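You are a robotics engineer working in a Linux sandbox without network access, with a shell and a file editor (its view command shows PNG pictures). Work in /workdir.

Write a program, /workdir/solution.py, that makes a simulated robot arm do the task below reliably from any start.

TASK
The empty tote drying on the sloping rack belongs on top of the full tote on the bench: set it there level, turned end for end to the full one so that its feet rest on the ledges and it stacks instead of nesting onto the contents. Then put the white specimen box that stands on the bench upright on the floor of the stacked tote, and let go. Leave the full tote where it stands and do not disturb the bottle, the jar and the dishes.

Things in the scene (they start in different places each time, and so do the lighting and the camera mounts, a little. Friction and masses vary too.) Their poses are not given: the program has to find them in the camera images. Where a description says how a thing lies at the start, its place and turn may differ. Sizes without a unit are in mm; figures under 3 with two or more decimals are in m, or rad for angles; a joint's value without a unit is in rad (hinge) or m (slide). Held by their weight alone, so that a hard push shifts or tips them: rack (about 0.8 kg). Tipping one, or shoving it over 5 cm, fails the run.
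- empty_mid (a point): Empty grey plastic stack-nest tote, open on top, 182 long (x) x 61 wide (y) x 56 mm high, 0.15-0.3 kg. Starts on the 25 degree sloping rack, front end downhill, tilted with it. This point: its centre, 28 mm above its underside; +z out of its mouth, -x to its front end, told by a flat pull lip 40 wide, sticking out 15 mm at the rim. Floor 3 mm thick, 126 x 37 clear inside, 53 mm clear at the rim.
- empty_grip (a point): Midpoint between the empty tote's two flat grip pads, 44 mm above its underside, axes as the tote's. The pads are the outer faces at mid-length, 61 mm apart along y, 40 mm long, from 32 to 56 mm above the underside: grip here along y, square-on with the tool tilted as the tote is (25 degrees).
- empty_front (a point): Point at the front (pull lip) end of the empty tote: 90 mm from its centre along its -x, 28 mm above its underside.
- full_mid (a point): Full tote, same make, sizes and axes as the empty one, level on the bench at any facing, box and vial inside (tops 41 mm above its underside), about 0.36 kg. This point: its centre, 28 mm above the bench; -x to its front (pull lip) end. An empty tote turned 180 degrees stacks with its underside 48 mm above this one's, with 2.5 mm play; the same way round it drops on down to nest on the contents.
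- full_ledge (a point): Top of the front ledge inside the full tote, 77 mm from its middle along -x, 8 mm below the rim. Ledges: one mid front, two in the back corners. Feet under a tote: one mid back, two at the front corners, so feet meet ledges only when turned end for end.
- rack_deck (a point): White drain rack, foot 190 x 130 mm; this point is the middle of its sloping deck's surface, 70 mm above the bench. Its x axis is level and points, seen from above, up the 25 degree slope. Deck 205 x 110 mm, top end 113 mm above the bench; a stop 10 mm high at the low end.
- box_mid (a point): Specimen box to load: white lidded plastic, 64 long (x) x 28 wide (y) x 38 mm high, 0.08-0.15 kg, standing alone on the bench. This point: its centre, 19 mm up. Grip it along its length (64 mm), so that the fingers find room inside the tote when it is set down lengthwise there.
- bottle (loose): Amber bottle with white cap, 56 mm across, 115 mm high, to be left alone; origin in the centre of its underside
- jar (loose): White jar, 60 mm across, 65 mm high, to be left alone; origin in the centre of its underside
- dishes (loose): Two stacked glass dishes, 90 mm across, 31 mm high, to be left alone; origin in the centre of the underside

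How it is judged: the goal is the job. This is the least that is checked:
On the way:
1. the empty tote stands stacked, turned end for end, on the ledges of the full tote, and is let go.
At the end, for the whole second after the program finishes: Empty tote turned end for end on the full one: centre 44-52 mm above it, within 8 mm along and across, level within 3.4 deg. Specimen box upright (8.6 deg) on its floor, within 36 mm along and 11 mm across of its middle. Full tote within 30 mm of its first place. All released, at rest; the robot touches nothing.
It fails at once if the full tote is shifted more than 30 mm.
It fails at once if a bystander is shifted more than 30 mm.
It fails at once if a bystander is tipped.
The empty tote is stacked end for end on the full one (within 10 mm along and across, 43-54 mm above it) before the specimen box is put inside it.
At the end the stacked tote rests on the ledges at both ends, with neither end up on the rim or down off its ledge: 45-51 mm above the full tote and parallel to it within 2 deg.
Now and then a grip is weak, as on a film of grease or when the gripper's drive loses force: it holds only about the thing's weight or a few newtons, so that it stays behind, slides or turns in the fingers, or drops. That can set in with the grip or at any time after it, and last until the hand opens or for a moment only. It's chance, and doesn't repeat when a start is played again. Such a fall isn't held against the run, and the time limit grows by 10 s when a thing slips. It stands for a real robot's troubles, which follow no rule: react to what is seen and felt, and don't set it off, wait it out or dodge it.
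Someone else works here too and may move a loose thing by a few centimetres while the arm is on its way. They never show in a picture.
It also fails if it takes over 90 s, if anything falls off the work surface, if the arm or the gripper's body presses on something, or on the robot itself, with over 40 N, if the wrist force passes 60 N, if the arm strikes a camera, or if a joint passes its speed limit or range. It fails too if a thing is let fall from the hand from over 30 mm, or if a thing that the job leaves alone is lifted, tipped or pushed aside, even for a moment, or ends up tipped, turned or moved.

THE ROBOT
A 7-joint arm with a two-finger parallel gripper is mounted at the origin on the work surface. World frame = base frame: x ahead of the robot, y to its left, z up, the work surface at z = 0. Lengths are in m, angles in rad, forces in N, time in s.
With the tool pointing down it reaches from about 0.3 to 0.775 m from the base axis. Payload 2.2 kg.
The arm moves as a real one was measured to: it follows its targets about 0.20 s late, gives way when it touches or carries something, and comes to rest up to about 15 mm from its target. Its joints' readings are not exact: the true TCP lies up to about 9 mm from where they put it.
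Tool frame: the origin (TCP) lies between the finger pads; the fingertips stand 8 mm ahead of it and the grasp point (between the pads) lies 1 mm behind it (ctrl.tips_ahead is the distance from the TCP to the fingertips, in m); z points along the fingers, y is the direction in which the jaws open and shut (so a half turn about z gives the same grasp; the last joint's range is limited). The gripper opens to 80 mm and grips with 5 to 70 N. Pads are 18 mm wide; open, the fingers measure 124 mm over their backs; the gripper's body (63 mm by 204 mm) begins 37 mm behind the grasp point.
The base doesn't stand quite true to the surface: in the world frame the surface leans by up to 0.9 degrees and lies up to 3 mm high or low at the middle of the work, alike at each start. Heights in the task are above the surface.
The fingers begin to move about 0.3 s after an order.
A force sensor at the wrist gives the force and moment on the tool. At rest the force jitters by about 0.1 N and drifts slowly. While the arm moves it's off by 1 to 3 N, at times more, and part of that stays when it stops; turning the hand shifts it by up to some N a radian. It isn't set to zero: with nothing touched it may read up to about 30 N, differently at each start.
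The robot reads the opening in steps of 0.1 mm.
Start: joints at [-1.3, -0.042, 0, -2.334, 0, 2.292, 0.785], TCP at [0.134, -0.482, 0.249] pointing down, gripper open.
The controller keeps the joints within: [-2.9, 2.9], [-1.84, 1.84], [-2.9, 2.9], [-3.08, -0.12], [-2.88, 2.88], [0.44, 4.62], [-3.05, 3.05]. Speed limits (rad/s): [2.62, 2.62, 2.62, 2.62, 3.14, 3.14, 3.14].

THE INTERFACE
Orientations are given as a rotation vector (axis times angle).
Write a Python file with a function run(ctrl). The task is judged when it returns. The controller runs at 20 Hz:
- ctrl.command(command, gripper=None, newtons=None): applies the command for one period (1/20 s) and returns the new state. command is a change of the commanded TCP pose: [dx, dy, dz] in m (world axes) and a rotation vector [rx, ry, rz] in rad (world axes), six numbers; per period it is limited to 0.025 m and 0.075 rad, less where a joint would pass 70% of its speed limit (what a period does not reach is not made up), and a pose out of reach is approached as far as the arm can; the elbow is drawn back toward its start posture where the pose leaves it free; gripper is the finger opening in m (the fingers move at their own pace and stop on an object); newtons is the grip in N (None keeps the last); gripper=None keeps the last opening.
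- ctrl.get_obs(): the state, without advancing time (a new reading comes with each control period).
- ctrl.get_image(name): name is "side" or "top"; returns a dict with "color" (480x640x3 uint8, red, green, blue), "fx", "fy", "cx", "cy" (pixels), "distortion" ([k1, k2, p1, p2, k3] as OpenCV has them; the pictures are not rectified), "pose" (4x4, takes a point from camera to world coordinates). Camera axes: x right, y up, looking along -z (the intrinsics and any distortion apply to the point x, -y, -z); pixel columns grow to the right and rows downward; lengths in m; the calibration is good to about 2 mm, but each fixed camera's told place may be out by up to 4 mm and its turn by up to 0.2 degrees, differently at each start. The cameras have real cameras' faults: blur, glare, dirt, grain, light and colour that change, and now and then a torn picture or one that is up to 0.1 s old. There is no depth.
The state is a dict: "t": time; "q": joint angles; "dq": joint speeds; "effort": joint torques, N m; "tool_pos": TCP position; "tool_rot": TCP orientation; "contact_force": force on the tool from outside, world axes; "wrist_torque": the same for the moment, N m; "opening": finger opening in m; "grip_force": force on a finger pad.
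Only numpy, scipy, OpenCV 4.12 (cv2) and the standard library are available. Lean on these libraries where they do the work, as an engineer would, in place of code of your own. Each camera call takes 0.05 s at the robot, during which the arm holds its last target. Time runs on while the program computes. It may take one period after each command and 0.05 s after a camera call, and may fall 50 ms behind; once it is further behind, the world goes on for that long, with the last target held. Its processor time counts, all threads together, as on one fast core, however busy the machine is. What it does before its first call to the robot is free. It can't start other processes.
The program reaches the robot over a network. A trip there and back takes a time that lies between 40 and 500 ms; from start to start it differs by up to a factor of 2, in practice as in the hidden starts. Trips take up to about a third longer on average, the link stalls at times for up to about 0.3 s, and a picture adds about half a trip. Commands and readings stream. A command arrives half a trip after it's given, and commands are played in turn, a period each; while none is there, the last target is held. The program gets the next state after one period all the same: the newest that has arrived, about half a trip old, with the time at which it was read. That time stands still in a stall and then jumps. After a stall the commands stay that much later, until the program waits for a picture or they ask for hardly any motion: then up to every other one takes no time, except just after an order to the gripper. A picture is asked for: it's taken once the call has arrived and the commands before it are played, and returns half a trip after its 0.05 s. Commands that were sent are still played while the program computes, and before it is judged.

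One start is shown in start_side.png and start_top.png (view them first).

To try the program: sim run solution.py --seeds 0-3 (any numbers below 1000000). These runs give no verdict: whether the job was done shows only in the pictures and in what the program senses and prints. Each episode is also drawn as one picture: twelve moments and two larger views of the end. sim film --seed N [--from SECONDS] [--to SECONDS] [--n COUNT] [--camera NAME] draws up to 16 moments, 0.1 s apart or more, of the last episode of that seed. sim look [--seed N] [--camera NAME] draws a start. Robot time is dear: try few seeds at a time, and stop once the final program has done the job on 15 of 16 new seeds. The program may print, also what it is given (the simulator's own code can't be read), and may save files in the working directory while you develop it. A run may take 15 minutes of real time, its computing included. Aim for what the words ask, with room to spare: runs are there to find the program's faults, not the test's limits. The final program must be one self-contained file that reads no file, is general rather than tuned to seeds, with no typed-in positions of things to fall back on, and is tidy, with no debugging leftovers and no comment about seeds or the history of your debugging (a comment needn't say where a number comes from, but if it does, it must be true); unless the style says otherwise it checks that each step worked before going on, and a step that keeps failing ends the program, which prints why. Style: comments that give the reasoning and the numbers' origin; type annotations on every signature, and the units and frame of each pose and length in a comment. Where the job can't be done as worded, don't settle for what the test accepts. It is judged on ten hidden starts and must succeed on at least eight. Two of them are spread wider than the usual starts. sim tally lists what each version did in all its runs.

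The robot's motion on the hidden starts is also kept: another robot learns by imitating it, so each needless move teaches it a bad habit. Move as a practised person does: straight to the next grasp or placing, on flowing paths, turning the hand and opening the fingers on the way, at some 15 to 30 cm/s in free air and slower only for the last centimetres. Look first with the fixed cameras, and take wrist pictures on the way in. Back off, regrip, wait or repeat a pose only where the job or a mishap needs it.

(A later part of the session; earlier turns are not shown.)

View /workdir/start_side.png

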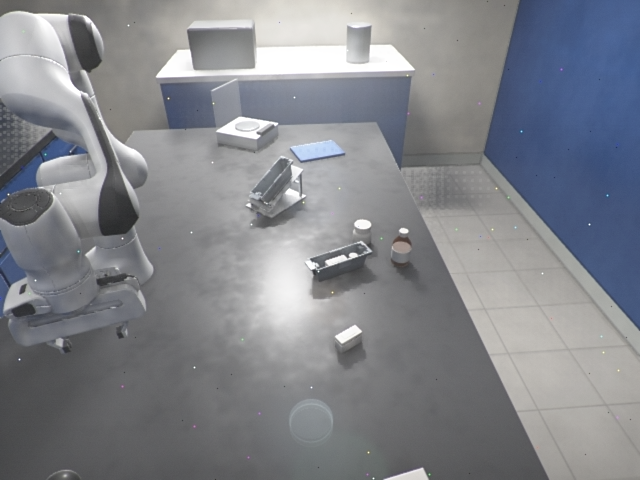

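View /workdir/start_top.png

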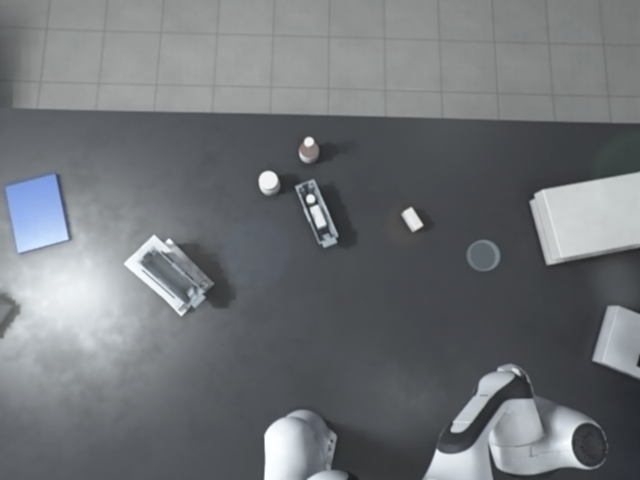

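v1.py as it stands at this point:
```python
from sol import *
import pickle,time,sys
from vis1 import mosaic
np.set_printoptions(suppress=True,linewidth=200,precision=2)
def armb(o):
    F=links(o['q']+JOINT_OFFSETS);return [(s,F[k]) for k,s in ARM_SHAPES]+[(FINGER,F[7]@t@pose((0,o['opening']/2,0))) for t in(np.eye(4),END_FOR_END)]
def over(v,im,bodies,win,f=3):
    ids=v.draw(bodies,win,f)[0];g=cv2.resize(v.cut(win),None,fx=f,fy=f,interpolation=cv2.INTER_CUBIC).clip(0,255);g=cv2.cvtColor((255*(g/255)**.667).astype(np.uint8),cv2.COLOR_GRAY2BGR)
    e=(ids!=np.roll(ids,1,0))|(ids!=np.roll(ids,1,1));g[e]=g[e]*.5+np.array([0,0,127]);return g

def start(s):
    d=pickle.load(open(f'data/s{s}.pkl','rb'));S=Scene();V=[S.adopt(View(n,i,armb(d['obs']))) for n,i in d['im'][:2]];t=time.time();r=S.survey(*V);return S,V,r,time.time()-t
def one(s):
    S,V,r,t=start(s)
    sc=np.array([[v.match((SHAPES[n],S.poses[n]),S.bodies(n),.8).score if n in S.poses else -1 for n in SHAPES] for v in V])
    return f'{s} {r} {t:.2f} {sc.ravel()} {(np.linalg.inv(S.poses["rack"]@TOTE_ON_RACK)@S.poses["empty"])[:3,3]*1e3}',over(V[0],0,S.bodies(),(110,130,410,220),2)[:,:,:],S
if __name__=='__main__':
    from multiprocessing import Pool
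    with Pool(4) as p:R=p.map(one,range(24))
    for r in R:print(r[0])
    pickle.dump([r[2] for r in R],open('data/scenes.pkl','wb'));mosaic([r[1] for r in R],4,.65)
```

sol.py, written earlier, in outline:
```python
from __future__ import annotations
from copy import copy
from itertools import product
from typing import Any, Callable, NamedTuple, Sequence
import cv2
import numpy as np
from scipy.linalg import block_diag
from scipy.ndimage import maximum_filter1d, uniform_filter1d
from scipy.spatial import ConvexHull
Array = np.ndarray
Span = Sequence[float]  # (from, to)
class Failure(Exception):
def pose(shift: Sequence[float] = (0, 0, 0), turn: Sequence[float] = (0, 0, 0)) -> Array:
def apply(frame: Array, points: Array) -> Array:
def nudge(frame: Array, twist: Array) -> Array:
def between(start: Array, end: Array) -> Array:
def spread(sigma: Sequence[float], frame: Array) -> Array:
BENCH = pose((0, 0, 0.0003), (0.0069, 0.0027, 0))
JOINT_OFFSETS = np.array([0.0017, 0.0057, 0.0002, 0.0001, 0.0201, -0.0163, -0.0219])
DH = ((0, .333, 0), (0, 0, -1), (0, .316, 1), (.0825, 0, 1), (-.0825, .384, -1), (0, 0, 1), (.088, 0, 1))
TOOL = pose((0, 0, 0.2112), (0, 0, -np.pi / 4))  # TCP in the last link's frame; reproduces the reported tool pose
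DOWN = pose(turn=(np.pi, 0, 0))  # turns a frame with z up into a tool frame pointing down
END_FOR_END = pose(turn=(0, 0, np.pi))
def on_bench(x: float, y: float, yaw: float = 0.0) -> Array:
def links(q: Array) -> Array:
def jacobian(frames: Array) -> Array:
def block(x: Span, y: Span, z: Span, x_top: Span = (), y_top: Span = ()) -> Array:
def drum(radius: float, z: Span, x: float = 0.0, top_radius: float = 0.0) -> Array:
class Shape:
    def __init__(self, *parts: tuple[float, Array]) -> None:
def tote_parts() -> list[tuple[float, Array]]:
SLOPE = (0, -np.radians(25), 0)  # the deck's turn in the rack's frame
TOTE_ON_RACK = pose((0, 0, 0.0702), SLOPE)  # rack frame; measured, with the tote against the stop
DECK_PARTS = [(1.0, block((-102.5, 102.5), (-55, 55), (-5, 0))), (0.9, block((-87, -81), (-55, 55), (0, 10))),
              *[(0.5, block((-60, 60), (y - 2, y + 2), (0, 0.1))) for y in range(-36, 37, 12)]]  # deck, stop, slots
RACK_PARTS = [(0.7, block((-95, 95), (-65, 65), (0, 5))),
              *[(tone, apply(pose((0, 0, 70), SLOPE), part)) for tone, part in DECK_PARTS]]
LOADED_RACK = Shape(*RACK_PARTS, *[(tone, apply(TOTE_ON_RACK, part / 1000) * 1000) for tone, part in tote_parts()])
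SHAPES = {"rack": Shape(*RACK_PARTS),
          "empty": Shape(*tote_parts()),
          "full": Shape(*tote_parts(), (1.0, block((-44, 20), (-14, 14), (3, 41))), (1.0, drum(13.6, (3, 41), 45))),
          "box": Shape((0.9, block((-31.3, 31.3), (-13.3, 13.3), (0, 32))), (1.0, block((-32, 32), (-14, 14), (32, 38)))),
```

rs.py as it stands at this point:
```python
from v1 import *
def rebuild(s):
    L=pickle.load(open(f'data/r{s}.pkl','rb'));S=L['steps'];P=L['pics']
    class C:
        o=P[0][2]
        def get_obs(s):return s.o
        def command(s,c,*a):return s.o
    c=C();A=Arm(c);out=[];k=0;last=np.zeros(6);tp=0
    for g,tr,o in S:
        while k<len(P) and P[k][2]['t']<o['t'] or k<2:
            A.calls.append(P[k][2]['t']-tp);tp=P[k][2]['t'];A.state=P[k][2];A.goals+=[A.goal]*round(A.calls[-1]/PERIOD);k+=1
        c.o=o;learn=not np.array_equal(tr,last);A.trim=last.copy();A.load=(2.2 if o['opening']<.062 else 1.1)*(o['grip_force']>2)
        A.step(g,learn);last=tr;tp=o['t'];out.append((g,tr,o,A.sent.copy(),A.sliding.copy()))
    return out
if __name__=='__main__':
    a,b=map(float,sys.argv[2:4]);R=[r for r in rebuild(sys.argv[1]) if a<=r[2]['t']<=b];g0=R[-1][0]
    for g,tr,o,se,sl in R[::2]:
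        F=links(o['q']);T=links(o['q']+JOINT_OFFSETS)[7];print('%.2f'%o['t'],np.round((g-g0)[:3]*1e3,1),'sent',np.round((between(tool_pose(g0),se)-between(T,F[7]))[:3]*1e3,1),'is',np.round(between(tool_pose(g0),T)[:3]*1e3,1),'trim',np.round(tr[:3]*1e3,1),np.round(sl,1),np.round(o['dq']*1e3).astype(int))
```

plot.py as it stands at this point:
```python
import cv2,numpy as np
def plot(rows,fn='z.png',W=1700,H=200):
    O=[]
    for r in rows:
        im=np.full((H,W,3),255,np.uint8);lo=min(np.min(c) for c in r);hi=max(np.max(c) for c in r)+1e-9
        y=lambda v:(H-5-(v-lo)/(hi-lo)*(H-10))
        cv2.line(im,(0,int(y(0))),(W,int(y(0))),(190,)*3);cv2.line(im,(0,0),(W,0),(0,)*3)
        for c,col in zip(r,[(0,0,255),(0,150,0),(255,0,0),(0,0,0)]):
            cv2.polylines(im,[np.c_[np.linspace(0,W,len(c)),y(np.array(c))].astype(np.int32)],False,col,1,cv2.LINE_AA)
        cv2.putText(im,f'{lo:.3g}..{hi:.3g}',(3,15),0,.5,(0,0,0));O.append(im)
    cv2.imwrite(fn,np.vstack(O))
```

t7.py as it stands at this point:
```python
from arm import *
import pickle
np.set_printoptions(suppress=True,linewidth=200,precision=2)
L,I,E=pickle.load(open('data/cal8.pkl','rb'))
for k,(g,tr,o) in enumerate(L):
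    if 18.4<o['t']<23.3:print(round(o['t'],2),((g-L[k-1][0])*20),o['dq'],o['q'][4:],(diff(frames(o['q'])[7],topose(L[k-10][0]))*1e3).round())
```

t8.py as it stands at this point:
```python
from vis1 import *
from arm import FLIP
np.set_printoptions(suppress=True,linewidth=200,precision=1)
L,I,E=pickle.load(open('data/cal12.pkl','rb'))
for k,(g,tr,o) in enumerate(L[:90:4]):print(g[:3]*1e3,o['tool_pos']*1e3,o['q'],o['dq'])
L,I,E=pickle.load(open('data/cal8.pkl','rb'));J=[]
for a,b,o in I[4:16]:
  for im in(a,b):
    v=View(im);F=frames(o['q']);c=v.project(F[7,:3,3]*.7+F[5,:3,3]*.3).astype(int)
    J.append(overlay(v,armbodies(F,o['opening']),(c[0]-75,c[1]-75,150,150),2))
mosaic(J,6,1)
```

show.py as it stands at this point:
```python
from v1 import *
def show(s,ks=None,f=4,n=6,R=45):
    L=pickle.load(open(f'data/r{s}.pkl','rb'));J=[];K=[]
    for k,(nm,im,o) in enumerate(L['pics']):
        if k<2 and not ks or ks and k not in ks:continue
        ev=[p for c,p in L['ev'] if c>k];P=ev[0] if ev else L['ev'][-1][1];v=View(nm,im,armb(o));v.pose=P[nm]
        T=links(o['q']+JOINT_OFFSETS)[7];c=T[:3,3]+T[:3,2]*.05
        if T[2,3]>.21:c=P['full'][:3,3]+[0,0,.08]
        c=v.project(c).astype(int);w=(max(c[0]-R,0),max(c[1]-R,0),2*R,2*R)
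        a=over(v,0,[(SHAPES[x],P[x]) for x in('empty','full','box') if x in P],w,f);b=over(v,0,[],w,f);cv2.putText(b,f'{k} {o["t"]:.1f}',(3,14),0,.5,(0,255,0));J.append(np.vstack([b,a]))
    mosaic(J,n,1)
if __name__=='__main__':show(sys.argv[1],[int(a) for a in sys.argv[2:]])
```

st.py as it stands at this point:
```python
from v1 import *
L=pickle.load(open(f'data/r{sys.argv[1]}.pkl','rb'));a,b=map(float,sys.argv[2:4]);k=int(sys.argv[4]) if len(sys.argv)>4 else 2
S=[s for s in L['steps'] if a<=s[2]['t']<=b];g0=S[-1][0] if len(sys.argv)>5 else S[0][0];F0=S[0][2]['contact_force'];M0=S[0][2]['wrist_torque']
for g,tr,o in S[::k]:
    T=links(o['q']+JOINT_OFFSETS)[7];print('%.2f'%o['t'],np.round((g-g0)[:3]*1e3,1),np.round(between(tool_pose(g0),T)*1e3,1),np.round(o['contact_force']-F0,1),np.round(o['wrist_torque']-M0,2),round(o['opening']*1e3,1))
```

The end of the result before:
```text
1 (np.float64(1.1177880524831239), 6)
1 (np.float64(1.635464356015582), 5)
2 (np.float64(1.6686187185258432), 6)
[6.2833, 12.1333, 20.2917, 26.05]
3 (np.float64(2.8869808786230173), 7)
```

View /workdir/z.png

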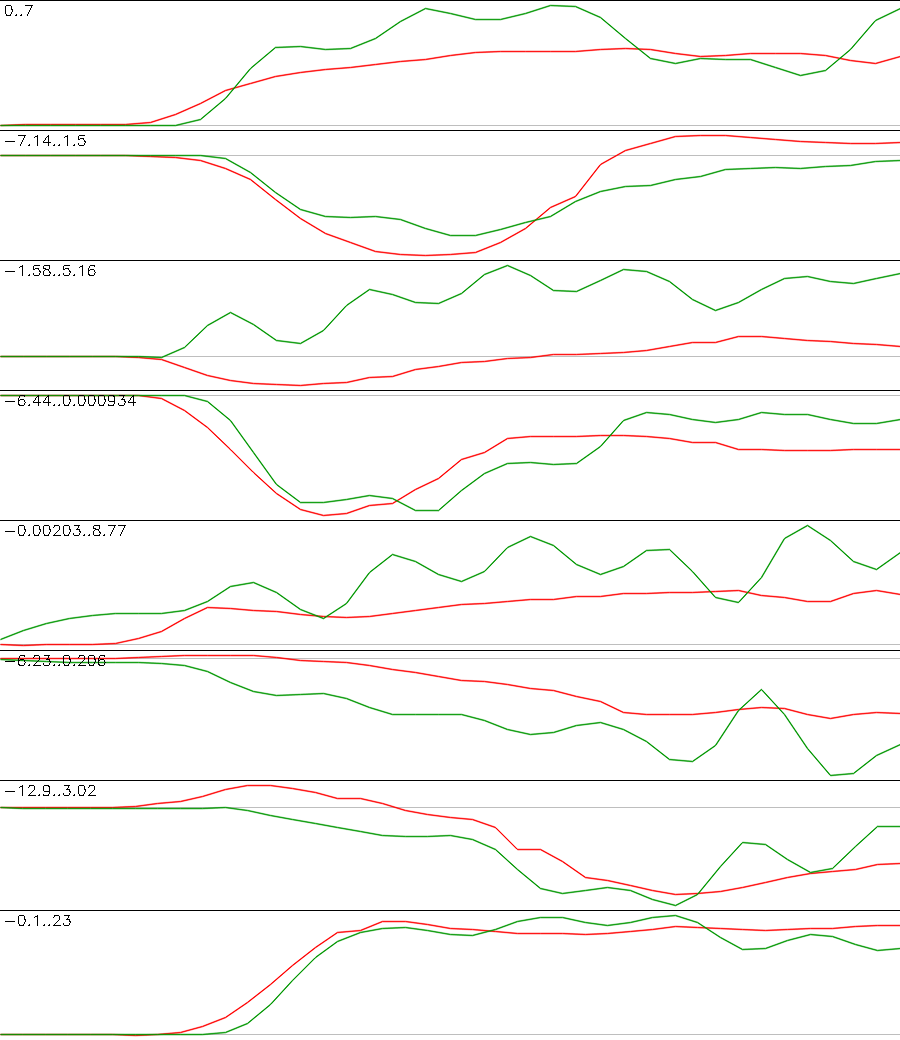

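```bash
cd /workdir; export OPENBLAS_NUM_THREADS=1; which gcc g++ cc; python3 -c "import numba" ; cat > fk2.py <<'E'
from v1 import *
import sol
MASS=[4.97,.65,3.23,3.59,1.23,1.67,1.5];COM=np.array([[0,0,-.1],[0,-.03,0],[.03,.04,-.07],[-.05,.1,.03],[-.01,.04,-.04],[.06,-.01,-.01],[0,0,.11]])
P0=np.array([.9,1.1,.76,.95,1.1,.6,.4, 1,1,.05,.1,3.7,0,0,0])
class Fake:
    def __init__(s,trip=.2,P=P0,q=None):
        s.q=np.array([-1.3,-.042,0,-2.334,0,2.292,.785]) if q is None else q.copy();s.qt=s.q.copy();s.qf=s.q.copy();s.v=np.zeros(7);s.t=0;s.n=int(round(trip/.1));s.Q=[np.zeros(6)]*(s.n+1);s.O=[];s.P=P;s.load=1.5
        s.T=links(s.q)[7];s.log=[];s.g=.08
        for k in range(s.n+1):s.O.append(s.obs())
    def obs(s):return dict(t=s.t,q=s.q.copy(),dq=s.v.copy(),contact_force=np.zeros(3),opening=s.g,grip_force=0)
    def tick(s,c,direct=False):
        if not direct:s.Q.append(c);c=s.Q.pop(0)
        P=s.P
        if c is not None:
            s.T=nudge(s.T,np.array(c));F=links(s.qt);s.qt=s.qt+joint_step(s.qt,jacobian(F),between(F[7],s.T),.05)
        F=links(s.q);J=jacobian(F);M=np.eye(7)*abs(P[10])
        for l in range(7):
            c=F[l,:3,:3]@COM[l]+F[l,:3,3];Jl=np.zeros((3,7));Jl[:,:l+1]=np.cross(F[:l+1,:3,2],c-F[:l+1,:3,3]).T;M+=MASS[l]*Jl.T@Jl
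        K=J.T@TOOL_SPRING@J+JOINT_SPRING;D=P[7]*J.T@np.diag([37]*3+[2]*3)@J+P[8]*np.diag([4,6,5,5,3,2,1]);h=.05/3;A=M+h*D+h*h*K*.5;Al=A.tolist();f=(h*np.abs(P[:7])).tolist()
        for k in range(3):
            s.qf=s.qf+(s.qt-s.qf)*(1-np.exp(-h/abs(P[9])))
            b=(M@s.v+h*(K@(s.qf-s.q)-J[2]*s.load+J[0]*P[12]+J[1]*P[13])).tolist();v=s.v.tolist()
            for it in range(25):
                for j in range(7):
                    a=Al[j];r=b[j]-a[0]*v[0]-a[1]*v[1]-a[2]*v[2]-a[3]*v[3]-a[4]*v[4]-a[5]*v[5]-a[6]*v[6]+a[j]*v[j];v[j]=(r-f[j] if r>f[j] else r+f[j] if r<-f[j] else 0)/a[j]
            s.v=np.array(v);s.q=s.q+h*s.v
        s.t+=.05;s.O.append(s.obs());s.log.append(links(s.q+JOINT_OFFSETS)[7]);return s.get_obs()
    def get_obs(s):return s.O[-1-s.n]
    def command(s,c,gripper=None,newtons=None):return s.tick(c)
    def get_image(s,n):
        for k in range(2*s.n+1):s.tick(None)
if __name__=='__main__':
    from rs import rebuild;from plot import plot;from scipy.optimize import least_squares;from multiprocessing import Pool
    SEG=[[r for r in rebuild(s) if a<=r[2]['t']<=b] for s,a,b in ((1,11.5,13.3),(1,33,34.9),(2,13.2,14.8),(3,12.1,13.8))]
    def sim(P):
        out=[]
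        for R,d in zip(SEG,P[15:]):
            f=Fake(0.,P,R[0][2]['q']);f.load=P[11];f.T=R[0][3].copy()
            for it in range(3):f.qt=f.qt+np.linalg.pinv(jacobian(links(f.qt)))@between(links(f.qt)[7],f.T)
            f.qf=f.qt.copy();S=np.array([between(R[0][3],r[3]) for r in R]);X=[];n=np.arange(len(R))
            for k in n:f.tick(between(f.T,nudge(R[0][3],np.array([np.interp(k-d,n,c) for c in S.T]))),True);X.append(between(R[0][3],links(f.q)[7]))
            O=np.array([between(R[0][3],links(r[2]['q'])[7]) for r in R]);t=np.array([r[2]['t'] for r in R]);O=np.array([np.interp(t[0]+n*.05,t,c) for c in O.T]).T
            out.append((O*1e3,np.array(X)*1e3))
        return out
    Q0=np.r_[P0,5,5,5,5];SC=np.r_[[.2]*7,.5,.5,.05,.2,1,.5,.5,1,2,2,2,2]
    def res(x):return np.r_[np.vstack([(X-O)*(1,1,.5,.2,.2,.2) for O,X in sim(Q0+x*SC)]).ravel(),x]
    with Pool(4) as p:
        def jac(x):r=p.map(res,[x]+list(x+.1*np.eye(len(x))));return (np.array(r[1:])-r[0]).T/.1
        r=least_squares(res,np.zeros(19),jac,max_nfev=15)
    print(Q0+r.x*SC,np.sqrt(np.mean(r.fun**2)));plot([[O[:,i]-O[0,i],X[:,i]-O[0,i]] for O,X in sim(Q0+r.x*SC) for i in range(2)],W=900,H=130)
E
time python3 fk2.py
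```

View /workdir/z.png

```text
[ 0.66  1.26  0.63  1.27  1.18  1.05  0.38  0.59  1.17  0.02  0.02  4.42  0.81  0.43 -0.    5.59  5.08  5.31  7.75] 0.42794174797634754
which: no gcc in (/usr/local/sbin:/usr/local/bin:/usr/sbin:/usr/bin:/sbin:/bin)
which: no g++ in (/usr/local/sbin:/usr/local/bin:/usr/sbin:/usr/bin:/sbin:/bin)
which: no cc in (/usr/local/sbin:/usr/local/bin:/usr/sbin:/usr/bin:/sbin:/bin)
Traceback (most recent call last):
  File "<string>", line 1, in <module>
    import numba
ModuleNotFoundError: No module named 'numba'

real	0m10.253s
user	0m25.561s
sys	0m0.146s
```

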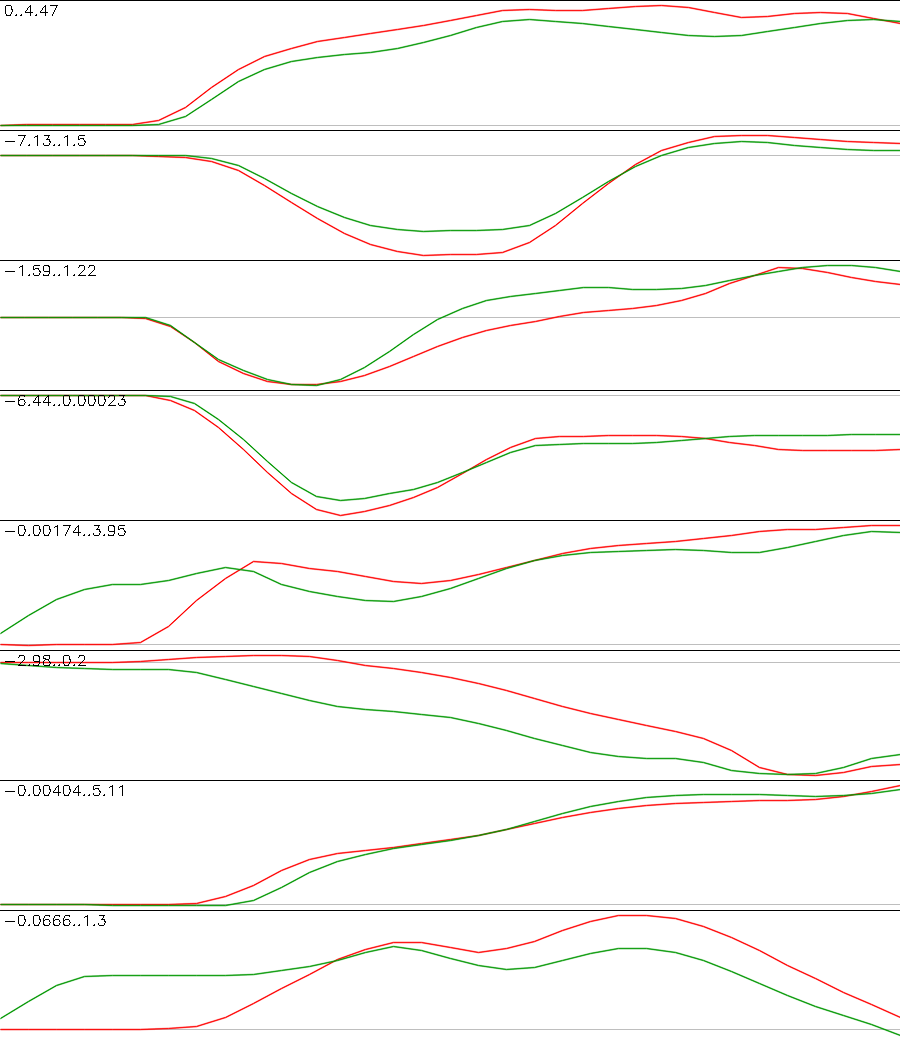

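```bash
cd /workdir; export OPENBLAS_NUM_THREADS=1; cat > t7.py <<'E'
from fk2 import *
from multiprocessing import Pool
PF=np.array([.66,1.26,.63,1.27,1.18,1.05,.38,.59,1.17,.02,.02,4.4,.8,.4,0])
class A2(Arm):
    par={}
    def picture(s,n):
        b=s.ctrl.get_obs()['t'];s.ctrl.get_image(n);s.state=s.ctrl.get_obs();s.calls.append((s.state['t']-b)*s.jit);s.goals+=[s.goal]*round(s.calls[-1]/PERIOD)
    def step(self,goal,learn=True):
        p=self.par
        if p.get('old'):return Arm.step(self,goal,learn)
        q, target, tool = self.state["q"], tool_pose(goal), self.tool()
        frames, back = links(q), round(self.lag / PERIOD)
        jac = jacobian(frames)
        self.error = between(tool, tool_pose(self.goals[-back]))
        velocity = (self.goals[3 - back] - self.goals[-3 - back]) / (6 * PERIOD)
        correction = np.zeros(6);motion=joint_step(q, jac, between(tool_pose(self.goal), target), PERIOD*p['null'])
        if not hasattr(self,'hist'):self.hist=[self.sliding]*30
        if learn and np.linalg.norm(velocity[:3]) < 0.1 and np.linalg.norm(velocity[3:]) < 0.15:
            along = np.r_[velocity[:3] / np.hypot(np.linalg.norm(velocity[:3]), 0.005), 0, 0, 0]
            most = np.repeat((0.005, 0.02), 3)
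            correction = np.clip(self.error - along * (along @ self.error), -most, most) * p['ki'] / back
            j=np.linalg.pinv(jac)@correction
            pend=np.maximum((self.sliding-self.hist[-back])*np.sign(j),0)
            motion=motion+j*p['flip']
            self.trim+=jac@(j*np.clip(1-p['frz']*pend,0,1))
        self.sliding = np.clip(self.sliding + np.clip(motion / p['eps'], -0.7, 0.7), -1, 1);self.hist.append(self.sliding)
        lead = jac @ np.linalg.solve(jac.T @ TOOL_SPRING @ jac + JOINT_SPRING,
                                     np.array(p['fr'])*p['ff'] * self.sliding + jac[2] * (SAG + self.load))
        command = between(self.sent, nudge(target, lead + self.trim + between(tool, frames[7])))
        command /= max(1, np.linalg.norm(command[:3]) / 0.024, np.linalg.norm(command[3:]) / 0.074)
        self.sent = nudge(self.sent, command)
        self.goals.append(goal)
        self.state = self.ctrl.command(command, self.opening, 40)
def one(a):
    s,par=a;r=np.random.default_rng(s);trip=r.uniform(.1,.6);w=r.uniform(.3,1.1);P=PF*w+P0*(1-w);P[:7]*=r.uniform(.88,1.12,7);P[12:14]=r.normal(size=2)*.5;P[9:11]=np.abs(P[9:11])+.005
    f=Fake(trip,P);A=A2(f);A.par=par;A.jit=r.uniform(.85,1.25);A.picture(0);A.picture(0)
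    g=np.r_[r.uniform(.42,.6),r.uniform(.1,.3),.11,0,0,r.uniform(-.5,1.5)];A.travel(backed_off(g,.06),.2);A.picture(0);A.hold(.2,learn=False)
    A.run(A.plan((backed_off(g,.028),.15),(g,.06)));A.hold(.8,learn=False);e0=between(f.log[-1],tool_pose(g))
    f.load+=2.2+r.normal()*.5;A.load=2.2;g=np.r_[r.uniform(.42,.62),r.uniform(-.33,.06),.091,0,0,r.uniform(-1.5,2)];up=np.r_[0,0,1.,0,0,0]
    A.travel(g+up*par['hov'],.185);A.hold(par['h0']);A.picture(0)
    for k in range(8):f.tick(None)
    there=g+np.r_[r.normal(size=3)*.001,r.normal(size=3)*.007];t0=f.t;n=len(f.log)
    path=A.plan((there+up*.028,.08),(there-up*.004,par['v']));above=path[:,2]>there[2]+par['gate'];A.run(path[above])
    errs=[]
    def ok():
        errs.append(A.error[:2].copy());return len(errs)>=par['n'] and np.linalg.norm(2*errs[-1]-errs[-par['n']])<par['tol'] and np.linalg.norm(errs[-1])<par['tol']
    A.hold(2.5,ok)
    A.run(path[~above],learn=par['lrn']);A.hold(.8,learn=False)
    X=np.array([between(T,tool_pose(there)) for T in f.log[n:]]);i=np.argmax(X[:,2]>-.008)
    return np.r_[np.linalg.norm(e0[:2]),np.linalg.norm(X[i,:2]),np.abs(X[i,3:]),np.abs(X[:i,:2]).max(),i*.05/1e3]*1e3
B=dict(ki=.55,flip=1,frz=0,eps=.0004,ff=1,fr=FRICTION,null=1,hov=.043,h0=.15,v=.035,gate=.012,n=1,tol=.001,lrn=False)
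def test(*pars):
  for par in pars:
    with Pool(4) as p:R=np.array(p.map(one,[(s,{**B,**par}) for s in range(60)]))
    print(par,'\n   ',R.mean(0),np.percentile(R,90,axis=0),R.max(0),flush=True)
F2=[.7,1.15,.63,1.1,1.1,.8,.38]
if __name__=='__main__':test(dict(old=1),dict(fr=F2),dict(fr=F2,n=4),dict(fr=F2,n=4,frz=2),dict(fr=F2,n=4,flip=0),dict(fr=F2,n=4,flip=.3),dict(fr=F2,n=4,ff=.7),dict(fr=F2,n=4,ff=.7,frz=2),dict(fr=F2,n=4,ff=.7,frz=2,ki=.8),dict(fr=F2,n=4,ff=0,ki=.8))
E
time python3 t7.py
```

```text
{'old': 1} 
    [1.17 1.   2.03 1.3  1.44 2.92 2.57] [2.12 1.9  4.92 3.62 3.   4.34 4.05] [3.15 3.89 8.55 7.66 7.42 6.14 4.1 ]
{'fr': [0.7, 1.15, 0.63, 1.1, 1.1, 0.8, 0.38]} 
    [1.46 0.94 1.8  1.49 1.8  2.71 2.36] [2.97 2.33 4.2  3.93 3.49 4.21 3.96] [3.82 4.71 7.67 8.41 8.11 6.18 4.1 ]
{'fr': [0.7, 1.15, 0.63, 1.1, 1.1, 0.8, 0.38], 'n': 4} 
    [1.46 0.62 1.53 0.87 1.68 2.7  2.78] [2.97 1.06 3.37 2.43 3.38 4.2  4.05] [3.82 2.36 7.81 4.38 8.06 6.18 4.15]
{'fr': [0.7, 1.15, 0.63, 1.1, 1.1, 0.8, 0.38], 'n': 4, 'frz': 2} 
    [0.83 0.7  1.84 2.36 1.63 2.58 2.25] [1.46 1.35 4.28 5.51 3.54 3.83 4.05] [3.44 1.6  8.65 9.95 5.45 8.26 4.15]
{'fr': [0.7, 1.15, 0.63, 1.1, 1.1, 0.8, 0.38], 'n': 4, 'flip': 0} 
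    [1.98 1.04 1.79 1.14 2.27 3.74 3.08] [3.56 2.44 3.97 2.49 5.33 5.3  4.1 ] [4.54 5.24 7.56 4.63 9.89 7.31 4.15]
{'fr': [0.7, 1.15, 0.63, 1.1, 1.1, 0.8, 0.38], 'n': 4, 'flip': 0.3} 
    [1.63 1.03 1.88 1.24 1.85 3.54 2.69] [3.21 2.84 4.01 2.86 3.87 5.08 3.91] [4.54 5.74 7.41 5.29 7.14 7.08 4.05]
{'fr': [0.7, 1.15, 0.63, 1.1, 1.1, 0.8, 0.38], 'n': 4, 'ff': 0.7} 
    [1.13 0.74 2.29 1.   2.55 3.3  2.94] [1.89 1.35 5.04 2.99 5.85 4.95 4.05] [2.39 2.34 8.77 4.51 7.87 6.06 4.15]
{'fr': [0.7, 1.15, 0.63, 1.1, 1.1, 0.8, 0.38], 'n': 4, 'ff': 0.7, 'frz': 2} 
    [1.   0.63 3.29 1.9  2.73 3.34 2.35] [1.88 1.13 6.41 4.26 5.84 5.38 3.25] [ 2.24  1.35 10.63  7.35  8.71  6.32  4.05]
{'fr': [0.7, 1.15, 0.63, 1.1, 1.1, 0.8, 0.38], 'n': 4, 'ff': 0.7, 'frz': 2, 'ki': 0.8} 
    [1.58 1.03 2.41 2.83 2.77 3.26 2.4 ] [3.03 1.76 6.07 6.06 6.16 5.64 3.8 ] [ 4.6   2.36  8.54 11.01  8.31  6.3   4.1 ]
{'fr': [0.7, 1.15, 0.63, 1.1, 1.1, 0.8, 0.38], 'n': 4, 'ff': 0, 'ki': 0.8} 
    [1.43 0.94 4.43 2.65 4.79 4.52 2.64] [ 2.63  1.51  9.25  5.41 10.72  6.59  3.91] [ 3.61  1.94 17.52  7.77 14.59  7.76  4.05]

real	0m50.466s
user	3m3.440s
sys	0m0.519s
```

```bash
cd /workdir; export OPENBLAS_NUM_THREADS=1; cat > t8.py <<'E'
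from t7 import *
B.update(fr=F2,n=4,frz=2,ff=.85,tol=.0012)
test({},dict(ki=.4),dict(ki=.3),dict(frz=1),dict(frz=5),dict(flip=2),dict(flip=4),dict(flip=4,ff=.7,ki=.4),dict(null=0),dict(eps=.0002),dict(eps=.001),dict(eps=.001,flip=4),dict(lrn=True),dict(h0=.6),dict(h0=0),dict(gate=.016),dict(v=.025),dict(v=.05),dict(n=3),dict(tol=.0015))
E
time python3 t8.py
```

```text
{} 
    [0.92 0.67 2.56 2.44 2.22 2.91 2.06] [1.42 1.02 5.51 5.54 5.05 4.38 2.71] [ 3.33  1.86  9.59 10.47  7.28  7.42  4.15]
{'ki': 0.4} 
    [1.07 0.68 2.88 2.44 2.   2.91 2.18] [1.76 1.28 6.2  5.14 4.22 4.57 3.09] [2.47 1.92 9.8  8.76 7.66 6.35 4.15]
{'ki': 0.3} 
    [1.68 0.78 3.09 2.32 1.93 2.94 2.36] [3.07 1.3  6.24 5.51 3.86 4.27 4.05] [ 4.39  2.5  10.54  9.06  7.23  6.36  4.1 ]
{'frz': 1} 
    [0.84 0.68 2.52 2.22 2.22 2.92 2.07] [1.39 1.18 5.51 5.02 4.91 4.45 2.87] [2.59 2.17 9.24 9.71 7.09 7.15 4.15]
{'frz': 5} 
    [1.   0.67 2.52 2.38 2.24 2.89 2.07] [1.65 1.17 5.55 4.99 5.04 4.34 2.67] [ 4.15  1.83  9.68 10.61  7.08  7.69  4.15]
{'flip': 2} 
    [1.63 0.55 2.22 1.95 1.72 2.99 2.06] [2.9  0.92 5.04 4.   3.74 4.82 2.7 ] [4.22 1.57 8.79 8.1  6.29 7.65 3.25]
{'flip': 4} 
    [1.5  0.54 2.45 2.5  1.79 3.06 2.  ] [2.72 0.9  5.03 5.79 4.39 4.7  2.75] [ 3.93  1.65  8.48 11.12  6.39  7.36  3.55]
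{'flip': 4, 'ff': 0.7, 'ki': 0.4} 
    [2.06 0.52 3.06 2.09 2.06 3.51 2.33] [3.5  0.84 6.21 3.59 4.43 5.41 3.06] [4.05 2.04 9.59 4.28 6.84 7.62 4.05]
{'null': 0} 
    [1.29 1.1  4.01 1.93 2.41 3.41 2.28] [2.42 2.05 8.45 4.58 4.55 5.   3.31] [ 4.42  2.6  11.99  7.8   8.65  8.41  4.1 ]
{'eps': 0.0002} 
    [0.91 0.67 2.63 2.24 2.08 2.87 2.07] [1.58 1.21 5.45 5.4  4.88 4.32 2.6 ] [2.83 1.8  9.83 9.26 7.04 6.98 4.15]
{'eps': 0.001} 
    [0.98 0.8  2.32 2.41 2.4  3.   2.12] [1.55 1.44 5.64 5.13 5.41 4.62 3.  ] [2.62 2.07 8.52 7.93 8.16 7.08 4.05]
{'eps': 0.001, 'flip': 4} 
    [1.45 0.55 2.11 2.35 1.66 3.05 1.98] [2.69 0.85 4.63 5.13 3.46 4.62 2.61] [ 3.8   2.71  6.55 10.65  6.07  7.52  3.6 ]
{'lrn': True} 
    [0.92 0.73 1.94 1.66 2.07 2.91 2.06] [1.42 1.2  4.48 4.4  4.8  4.38 2.71] [3.33 2.46 5.53 7.64 6.61 7.42 4.15]
{'h0': 0.6} 
    [0.92 0.57 1.78 2.14 1.52 2.31 1.98] [1.42 0.96 3.5  4.76 2.92 3.72 2.52] [3.33 2.19 8.67 6.64 7.18 4.44 4.05]
{'h0': 0} 
    [0.92 0.7  2.59 2.44 2.38 2.94 2.02] [1.42 1.31 5.77 4.92 5.42 4.69 2.56] [ 3.33  2.14  9.67 10.68  7.16  7.37  4.05]
{'gate': 0.016} 
    [0.92 0.68 2.87 2.92 2.22 2.91 2.16] [1.42 1.18 5.72 7.33 4.79 4.38 2.97] [ 3.33  1.89 10.72 10.79  8.15  7.42  4.15]
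{'v': 0.025} 
    [0.92 0.63 2.03 1.96 1.99 2.91 2.29] [1.42 1.21 4.71 4.53 4.85 4.38 3.21] [ 3.33  1.86  6.71 11.2   7.27  7.42  4.4 ]
{'v': 0.05} 
    [0.92 0.74 2.89 2.75 2.26 2.91 1.99] [1.42 1.27 5.83 5.89 4.98 4.38 2.61] [ 3.33  2.04  9.03 10.03  7.55  7.42  4.  ]
{'n': 3} 
    [0.92 0.69 2.57 2.53 2.23 2.91 2.04] [1.42 1.02 5.46 5.74 5.1  4.38 2.71] [ 3.33  1.81  9.59 10.47  7.28  7.42  4.15]
{'tol': 0.0015} 
    [0.92 0.68 2.62 2.74 2.2  2.91 1.9 ] [1.42 1.04 6.34 5.87 5.27 4.38 2.46] [ 3.33  2.21  9.74 10.93  7.37  7.42  4.05]

real	1m35.199s
user	5m48.193s
sys	0m1.044s
```

```bash
cd /workdir; export OPENBLAS_NUM_THREADS=1; cat > c1.py <<'E'
from show import *
L=pickle.load(open('data/r1.pkl','rb'))
for c,P in L['ev']:
    print(c,between(np.eye(4),np.linalg.inv(P['full']@SEAT)@P['empty'])*1e3,P['full'][:3,3]*1e3)
J=[]
for k in (5,6,9,10,14,15):
    nm,im,o=L['pics'][k];P=[p for c,p in L['ev'] if c>k][0];v=View(nm,im,armb(o));v.pose=P[nm];c=v.project(P['empty'][:3,3]).astype(int);w=(c[0]-45,c[1]-50,90,90)
    J.append(np.vstack([over(v,0,[],w,4),over(v,0,[(SHAPES[x],P[x]) for x in('empty','full')]+v.arm,w,4)]))
mosaic(J,6,.85)
E
python3 c1.py
```

View /workdir/z.png

```text
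2 [  46.24  254.37   22.38   -6.48 -438.56   -6.9 ] [544.76  56.29  -0.85]
3 [  46.33  254.44   22.4    -5.6  -439.19   -6.14] [544.75  56.19  -0.86]
4 [  45.97  254.59   22.38   -2.69 -445.18   -1.4 ] [544.39  57.29  -0.85]
5 [-3.09  4.16 39.31  1.    5.    2.52] [544.61  57.38  -0.86]
7 [-3.38 -3.86 -0.09 -1.55  0.08  5.69] [545.95  57.48  -0.86]
9 [-3.62 -3.88 -0.11 -2.33  0.23  3.8 ] [546.07  57.51  -0.86]
11 [-0.77  4.53 -3.05 29.57 10.01  4.22] [546.08  57.51  -0.86]
11 [-0.87  4.52 -3.11 29.48 10.01  6.12] [546.19  57.57  -0.85]
12 [-0.83  4.55 -2.9  32.36  9.39  6.91] [546.19  57.56  -0.85]
13 [-0.81  2.99 -2.95 31.3   9.34  9.94] [546.19  57.56  -0.85]
14 [  0.76   3.12  47.64 -11.08  -7.36  18.58] [546.33  57.39  -0.82]
16 [-1.08  0.03 -0.19 -0.85  0.44 -7.5 ] [546.66  57.5   -0.81]
16 [-1.08  0.04 -0.2  -0.86  0.44 -7.51] [546.66  57.49  -0.81]
17 [-1.37  0.04 -0.23 -0.45  1.22 -8.89] [546.76  57.52  -0.81]
18 [-1.37  0.04 -0.23 -0.45  1.22 -8.89] [546.76  57.52  -0.81]
20 [-1.37  0.03 -0.23 -0.45  1.22 -8.88] [546.72  57.53  -0.81]
```

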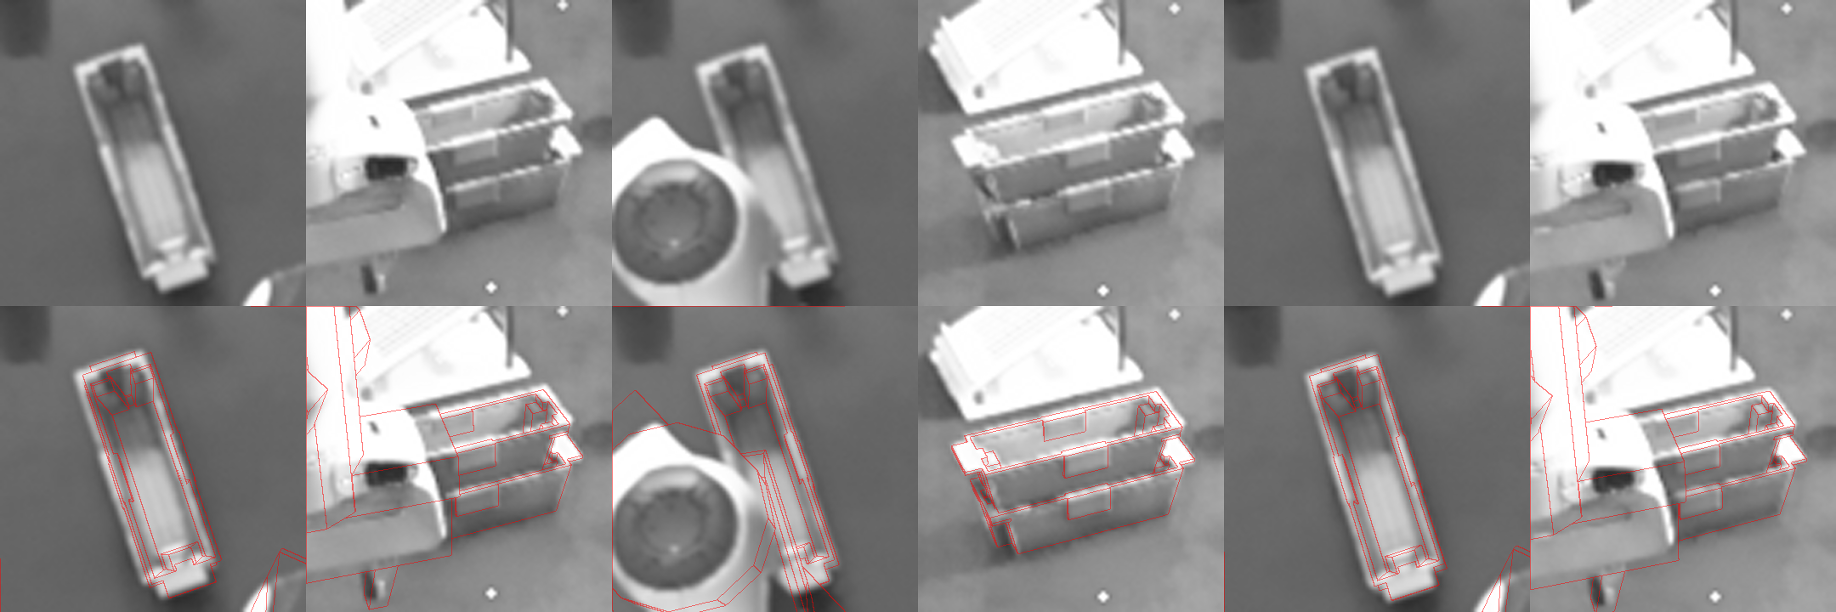

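```bash
cd /workdir; export OPENBLAS_NUM_THREADS=1; cat > c2.py <<'E'
from show import *
np.set_printoptions(precision=2)
L=pickle.load(open(f'data/r{sys.argv[1]}.pkl','rb'));J=[]
for k in map(int,sys.argv[2:]):
    nm,im,o=L['pics'][k];P=[p for c,p in L['ev'] if c>k][0];v=View(nm,im,armb(o));v.pose=P[nm];print(k,nm,o['t'],o['q'],o['dq'])
    for n,m in(('empty','full'),('full','empty')):
        print(n,np.array([v.match((SHAPES[n],pose((0,y/1e3,0))@P[n]),[(SHAPES[x],P[x]) for x in(m,'rack')],.8).score for y in range(-8,9)]))
    c=v.project(P['empty'][:3,3]).astype(int);w=(c[0]-45,c[1]-40,90,80)
    J.append(np.vstack([over(v,0,[],w,6),over(v,0,[(SHAPES[x],P[x]) for x in('empty','full')],w,6)]))
mosaic(J,len(J),1)
E
python3 c2.py 1 4 13 15;  python3 st.py 1 33.5 36.5 3
```

View /workdir/z.png

```text
4 side 10.8667 [ 0.11  0.3  -0.   -2.23 -0.01  2.54  0.6 ] [ 0.   -0.    0.    0.    0.    0.01  0.  ]
empty [0.14 0.17 0.21 0.26 0.33 0.38 0.44 0.48 0.52 0.53 0.49 0.45 0.38 0.32 0.27 0.22 0.16]
full [0.38 0.42 0.47 0.53 0.57 0.6  0.59 0.56 0.48 0.41 0.32 0.24 0.17 0.12 0.08 0.05 0.03]
13 side 32.375 [ 0.07  0.29  0.03 -2.22 -0.02  2.53 -2.54] [-0.    0.    0.   -0.01 -0.   -0.    0.  ]
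empty [0.21 0.26 0.29 0.32 0.35 0.39 0.43 0.47 0.5  0.52 0.54 0.53 0.51 0.46 0.41 0.36 0.32]
full [0.15 0.17 0.21 0.27 0.34 0.41 0.48 0.54 0.57 0.59 0.57 0.53 0.47 0.42 0.35 0.27 0.2 ]
15 side 38.9083 [-0.22  0.15 -0.18 -2.52  0.06  2.69 -1.43] [-0.    0.    0.   -0.    0.    0.01  0.  ]
empty [0.27 0.28 0.32 0.36 0.33 0.38 0.49 0.62 0.73 0.76 0.71 0.67 0.64 0.58 0.56 0.52 0.51]
full [0.28 0.34 0.44 0.52 0.62 0.68 0.73 0.75 0.76 0.73 0.72 0.68 0.65 0.66 0.65 0.6  0.51]
33.52 [0. 0. 0.] [-1.9  0.1 15.1 -6.1 -0.8 10.8] [0. 0. 0.] [0. 0. 0.] 61.0
33.67 [ 0.   0.  -3.6] [-2.2 -3.1  6.  -2.4  5.5  3.1] [1.8 0.1 0.1] [-0.06 -0.02  0.01] 61.0
33.83 [ 0.   0.  -8.5] [-1.8 -3.  -0.4 -2.6  8.2  3.2] [ 2.  -0.6 -0.4] [-0.02 -0.01  0.  ] 61.0
33.96 [  0.    0.  -13.8] [-1.2 -1.6 -3.3 -5.1  7.4  3.4] [ 1.5 -1.3 -0.4] [-0.02 -0.03  0.  ] 61.0
34.12 [  0.    0.  -13.8] [-0.8  0.5 -6.8 -6.1  5.2  3.6] [ 1.  -0.3 -0.4] [ 0.03 -0.02  0.  ] 61.0
34.27 [  0.    0.  -13.8] [ -0.5   0.6 -11.5  -5.9   3.3   2.3] [ 0.8 -0.9 -0.3] [-0.02 -0.02  0.02] 61.0
34.42 [  0.    0.  -17.3] [ -0.3   0.5 -14.7  -5.7   1.8   2. ] [ 1.  -0.7 -0.9] [-0.01 -0.01  0.01] 61.0
34.53 [  0.    0.  -22.5] [  0.1   0.2 -15.1  -5.5  -0.4   1.3] [ 1.4 -0.6 -0.2] [-0.    0.    0.01] 61.0
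34.73 [  0.    0.  -26.8] [  0.4  -0.2 -15.9  -5.4  -1.3   0.4] [ 1.3 -1.1 -0.1] [-0.01 -0.01  0.01] 61.0
34.88 [  0.    0.  -29.2] [  0.1  -0.2 -19.9  -5.4  -0.3   0.3] [ 2.  -1.4 -0.6] [-0.   -0.02  0.01] 61.0
35.02 [  0.   0. -30.] [ -0.2  -0.2 -25.1  -5.3   0.8   0.3] [ 0.7 -1.  -0.1] [0.19 0.05 0.02] 61.0
35.17 [  0.   0. -30.] [  0.2   0.  -26.7  -5.1   0.3   0.5] [ 0.2 -0.6  3. ] [-0.02  0.34  0.02] 61.0
35.33 [  0.   0. -30.] [  0.2   0.  -26.8  -5.1   0.3   0.5] [ 0.1 -0.5  2.8] [0.01 0.35 0.01] 61.0
35.47 [  0.   0. -30.] [  0.2   0.  -26.8  -5.2   0.5   0.5] [-0.3 -0.6  5.2] [0.01 0.42 0.01] 61.0
35.62 [  0.   0. -30.] [  0.2   0.  -26.9  -5.1   0.4   0.5] [ 1.3 -0.7  2.1] [-0.02  0.02  0.01] 62.1
35.75 [  0.   -0.  -29.1] [  0.2   0.  -28.7  -5.1   0.4   0.4] [ 1.6 -0.9  1.7] [-0.01 -0.    0.01] 72.6
35.92 [  0.1  -0.2 -18. ] [  0.2   0.1 -31.2  -5.1   1.5   0.4] [ 1.1 -0.7  1.7] [-0.01  0.    0.01] 79.8
36.07 [ 0.4 -0.7  7.1] [  0.2   0.1 -31.5  -4.8   1.6   0.2] [ 1.2 -0.6  1.4] [-0.01  0.02  0.01] 80.1
36.23 [ 0.3 -2.1 35.4] [  1.7  -0.8 -26.8   0.5  -2.9  -1.6] [ 1.3 -0.7 -0.1] [-0.03 -0.02  0.  ] 80.1
36.37 [-3.  -9.3 52.2] [  2.8  -2.3 -10.9   3.9  -3.1  -2.5] [ 1.7 -2.5  1.1] [-0.04 -0.01  0.01] 80.1
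```

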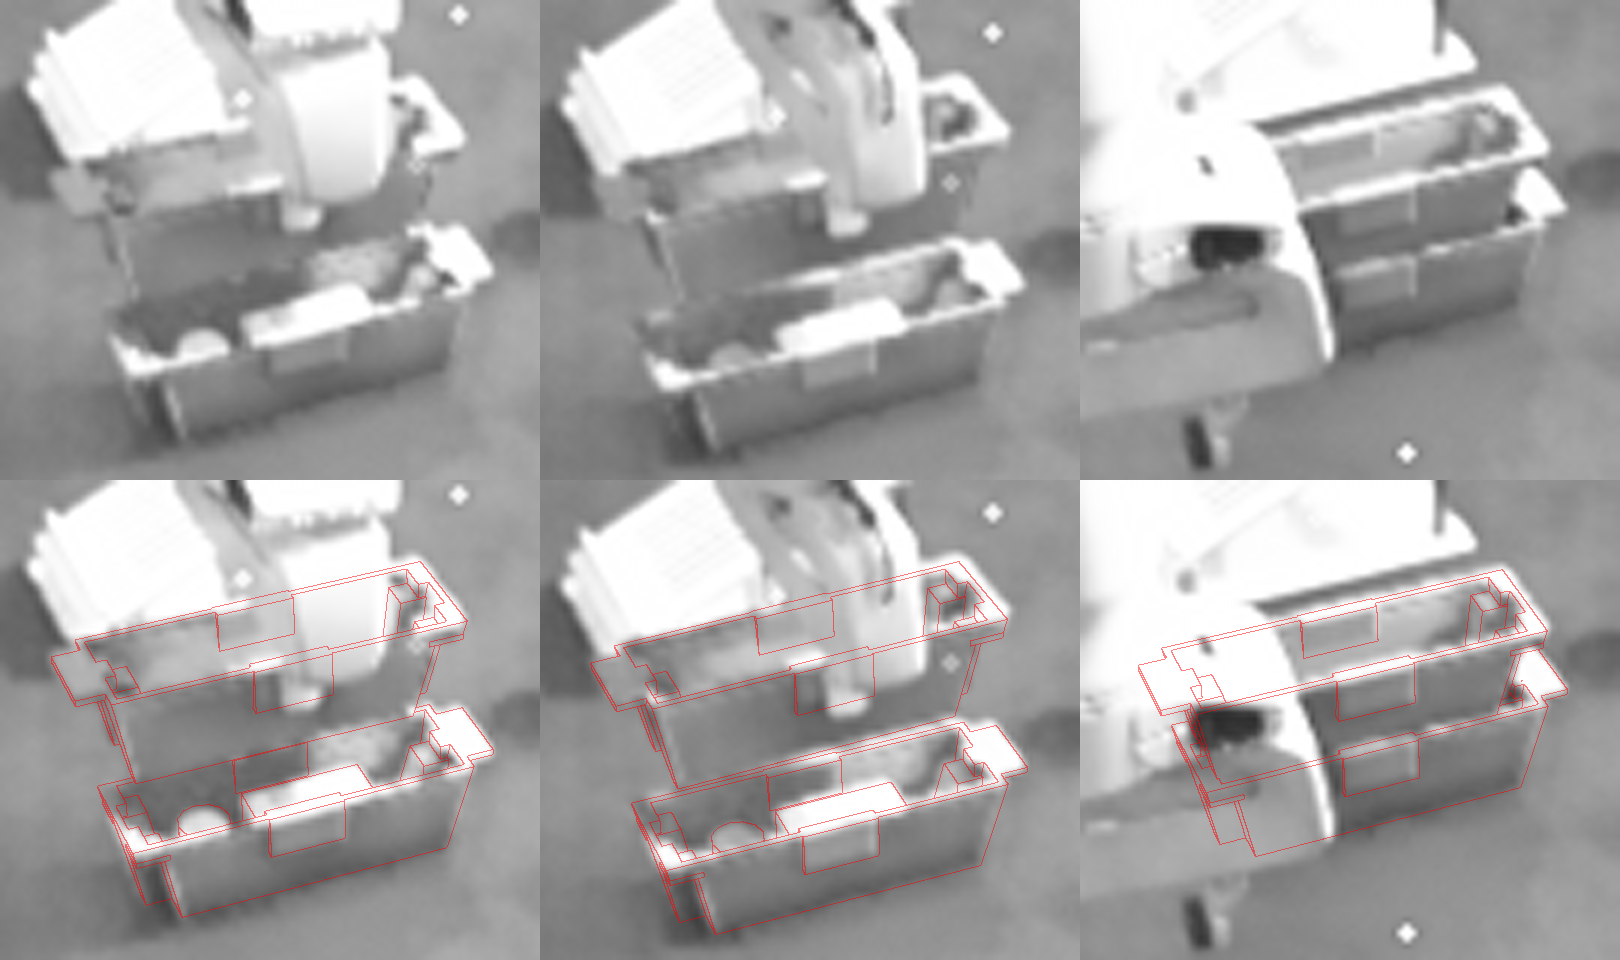

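```bash
cd /workdir; export OPENBLAS_NUM_THREADS=1; cat > c3.py <<'E'
from show import *
np.set_printoptions(precision=2)
L=pickle.load(open(f'data/r{sys.argv[1]}.pkl','rb'));P0=L['ev'][0][1];S=P0['full']@SEAT
for k in map(int,sys.argv[2:]):
    nm,im,o=L['pics'][k];P=[p for c,p in L['ev'] if c>k][0];v=View(nm,im,armb(o));v.pose=P0[nm];print(k,nm,o['t'],'cam moved',between(P0[nm],P[nm])*1e3)
    for n,m,F in(('empty','full',S),('full','empty',P0['full'])):
        print('  ',n,np.array([v.match((SHAPES[n],pose((0,y/1e3,0))@F),[(SHAPES[x],P[x]) for x in(m,'rack')],.8).score for y in range(-6,7)]))
E
python3 c3.py 1 0 1 2 3 4 5 6 9 10 11 13 14 15
```

```text
0 top 0.1917 cam moved [0. 0. 0. 0. 0. 0.]
   empty [0.28 0.33 0.34 0.26 0.23 0.22 0.23 0.23 0.28 0.31 0.34 0.35 0.32]
   full [0.25 0.33 0.42 0.53 0.62 0.74 0.82 0.84 0.79 0.69 0.54 0.41 0.33]
1 side 0.4583 cam moved [0. 0. 0. 0. 0. 0.]
   empty [0.3  0.34 0.37 0.4  0.42 0.43 0.42 0.4  0.34 0.29 0.24 0.19 0.18]
   full [0.48 0.6  0.72 0.82 0.84 0.81 0.72 0.6  0.45 0.32 0.22 0.14 0.09]
2 side 5.7833 cam moved [-0.01  0.04 -0.06 -0.05  0.01  0.  ]
   empty [0.27 0.33 0.36 0.39 0.4  0.39 0.39 0.38 0.33 0.3  0.25 0.22 0.21]
   full [0.55 0.63 0.69 0.74 0.73 0.69 0.6  0.5  0.39 0.29 0.21 0.15 0.11]
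3 top 8.1167 cam moved [-0.1   0.53  0.22  0.43  0.19 -0.11]
   empty [0.27 0.3  0.29 0.22 0.19 0.19 0.2  0.22 0.27 0.29 0.32 0.33 0.3 ]
   full [0.27 0.35 0.45 0.57 0.67 0.78 0.84 0.84 0.77 0.65 0.51 0.38 0.29]
4 side 10.8667 cam moved [-0.07  0.67  0.24  0.19 -0.22  0.21]
   empty [0.11 0.15 0.17 0.17 0.16 0.15 0.14 0.13 0.12 0.1  0.08 0.08 0.08]
   full [0.48 0.51 0.55 0.57 0.56 0.52 0.46 0.38 0.29 0.21 0.15 0.1  0.07]
5 top 20.7917 cam moved [ 0.71  0.5   0.51  0.63 -0.39 -0.3 ]
   empty [0.23 0.3  0.33 0.33 0.36 0.46 0.63 0.76 0.82 0.78 0.68 0.56 0.49]
   full [0.04 0.12 0.31 0.48 0.35 0.09 0.13 0.18 0.3  0.46 0.54 0.52 0.47]
6 side 21.0667 cam moved [ 0.64  0.82  0.09  0.27 -0.5  -0.17]
   empty [0.33 0.39 0.37 0.43 0.53 0.67 0.73 0.7  0.66 0.63 0.58 0.53 0.51]
   full [0.68 0.74 0.77 0.8  0.73 0.7  0.63 0.55 0.5  0.47 0.46 0.34 0.27]
9 top 24.1667 cam moved [ 0.76  0.44  0.59  0.69 -0.48 -0.23]
   empty [0.17 0.24 0.3  0.33 0.39 0.48 0.64 0.75 0.82 0.8  0.72 0.61 0.52]
   full [0.73 0.74 0.72 0.77 0.82 0.86 0.86 0.84 0.78 0.75 0.75 0.74 0.76]
10 side 24.4417 cam moved [ 0.68  0.88  0.03  0.29 -0.47 -0.26]
   empty [0.25 0.27 0.21 0.27 0.42 0.6  0.66 0.63 0.59 0.54 0.45 0.39 0.38]
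   full [0.51 0.56 0.6  0.6  0.56 0.5  0.44 0.37 0.33 0.28 0.27 0.25 0.23]
11 side 28.7833 cam moved [ 0.66  0.91  0.06  0.23 -0.49 -0.29]
   empty [0.26 0.34 0.37 0.42 0.53 0.61 0.62 0.58 0.53 0.49 0.43 0.37 0.35]
   full [0.49 0.53 0.57 0.57 0.54 0.49 0.44 0.38 0.34 0.3  0.28 0.26 0.23]
13 side 32.375 cam moved [ 0.74  0.72 -0.02  0.09 -0.69 -0.32]
   empty [0.2  0.23 0.23 0.22 0.21 0.21 0.23 0.24 0.23 0.19 0.16 0.13 0.14]
   full [0.21 0.26 0.32 0.39 0.46 0.53 0.57 0.58 0.58 0.53 0.48 0.42 0.36]
14 top 38.6417 cam moved [ 1.05  0.08  0.64  0.67 -0.61 -0.35]
   empty [0.14 0.16 0.2  0.23 0.27 0.31 0.42 0.53 0.67 0.74 0.73 0.67 0.57]
   full [0.66 0.64 0.61 0.57 0.48 0.46 0.46 0.54 0.59 0.61 0.6  0.61 0.63]
15 side 38.9083 cam moved [ 0.92  0.85 -0.02  0.12 -0.83 -0.38]
   empty [0.35 0.42 0.4  0.45 0.55 0.69 0.76 0.74 0.7  0.65 0.6  0.54 0.52]
   full [0.45 0.52 0.61 0.69 0.72 0.75 0.75 0.72 0.69 0.65 0.62 0.6  0.6 ]
```

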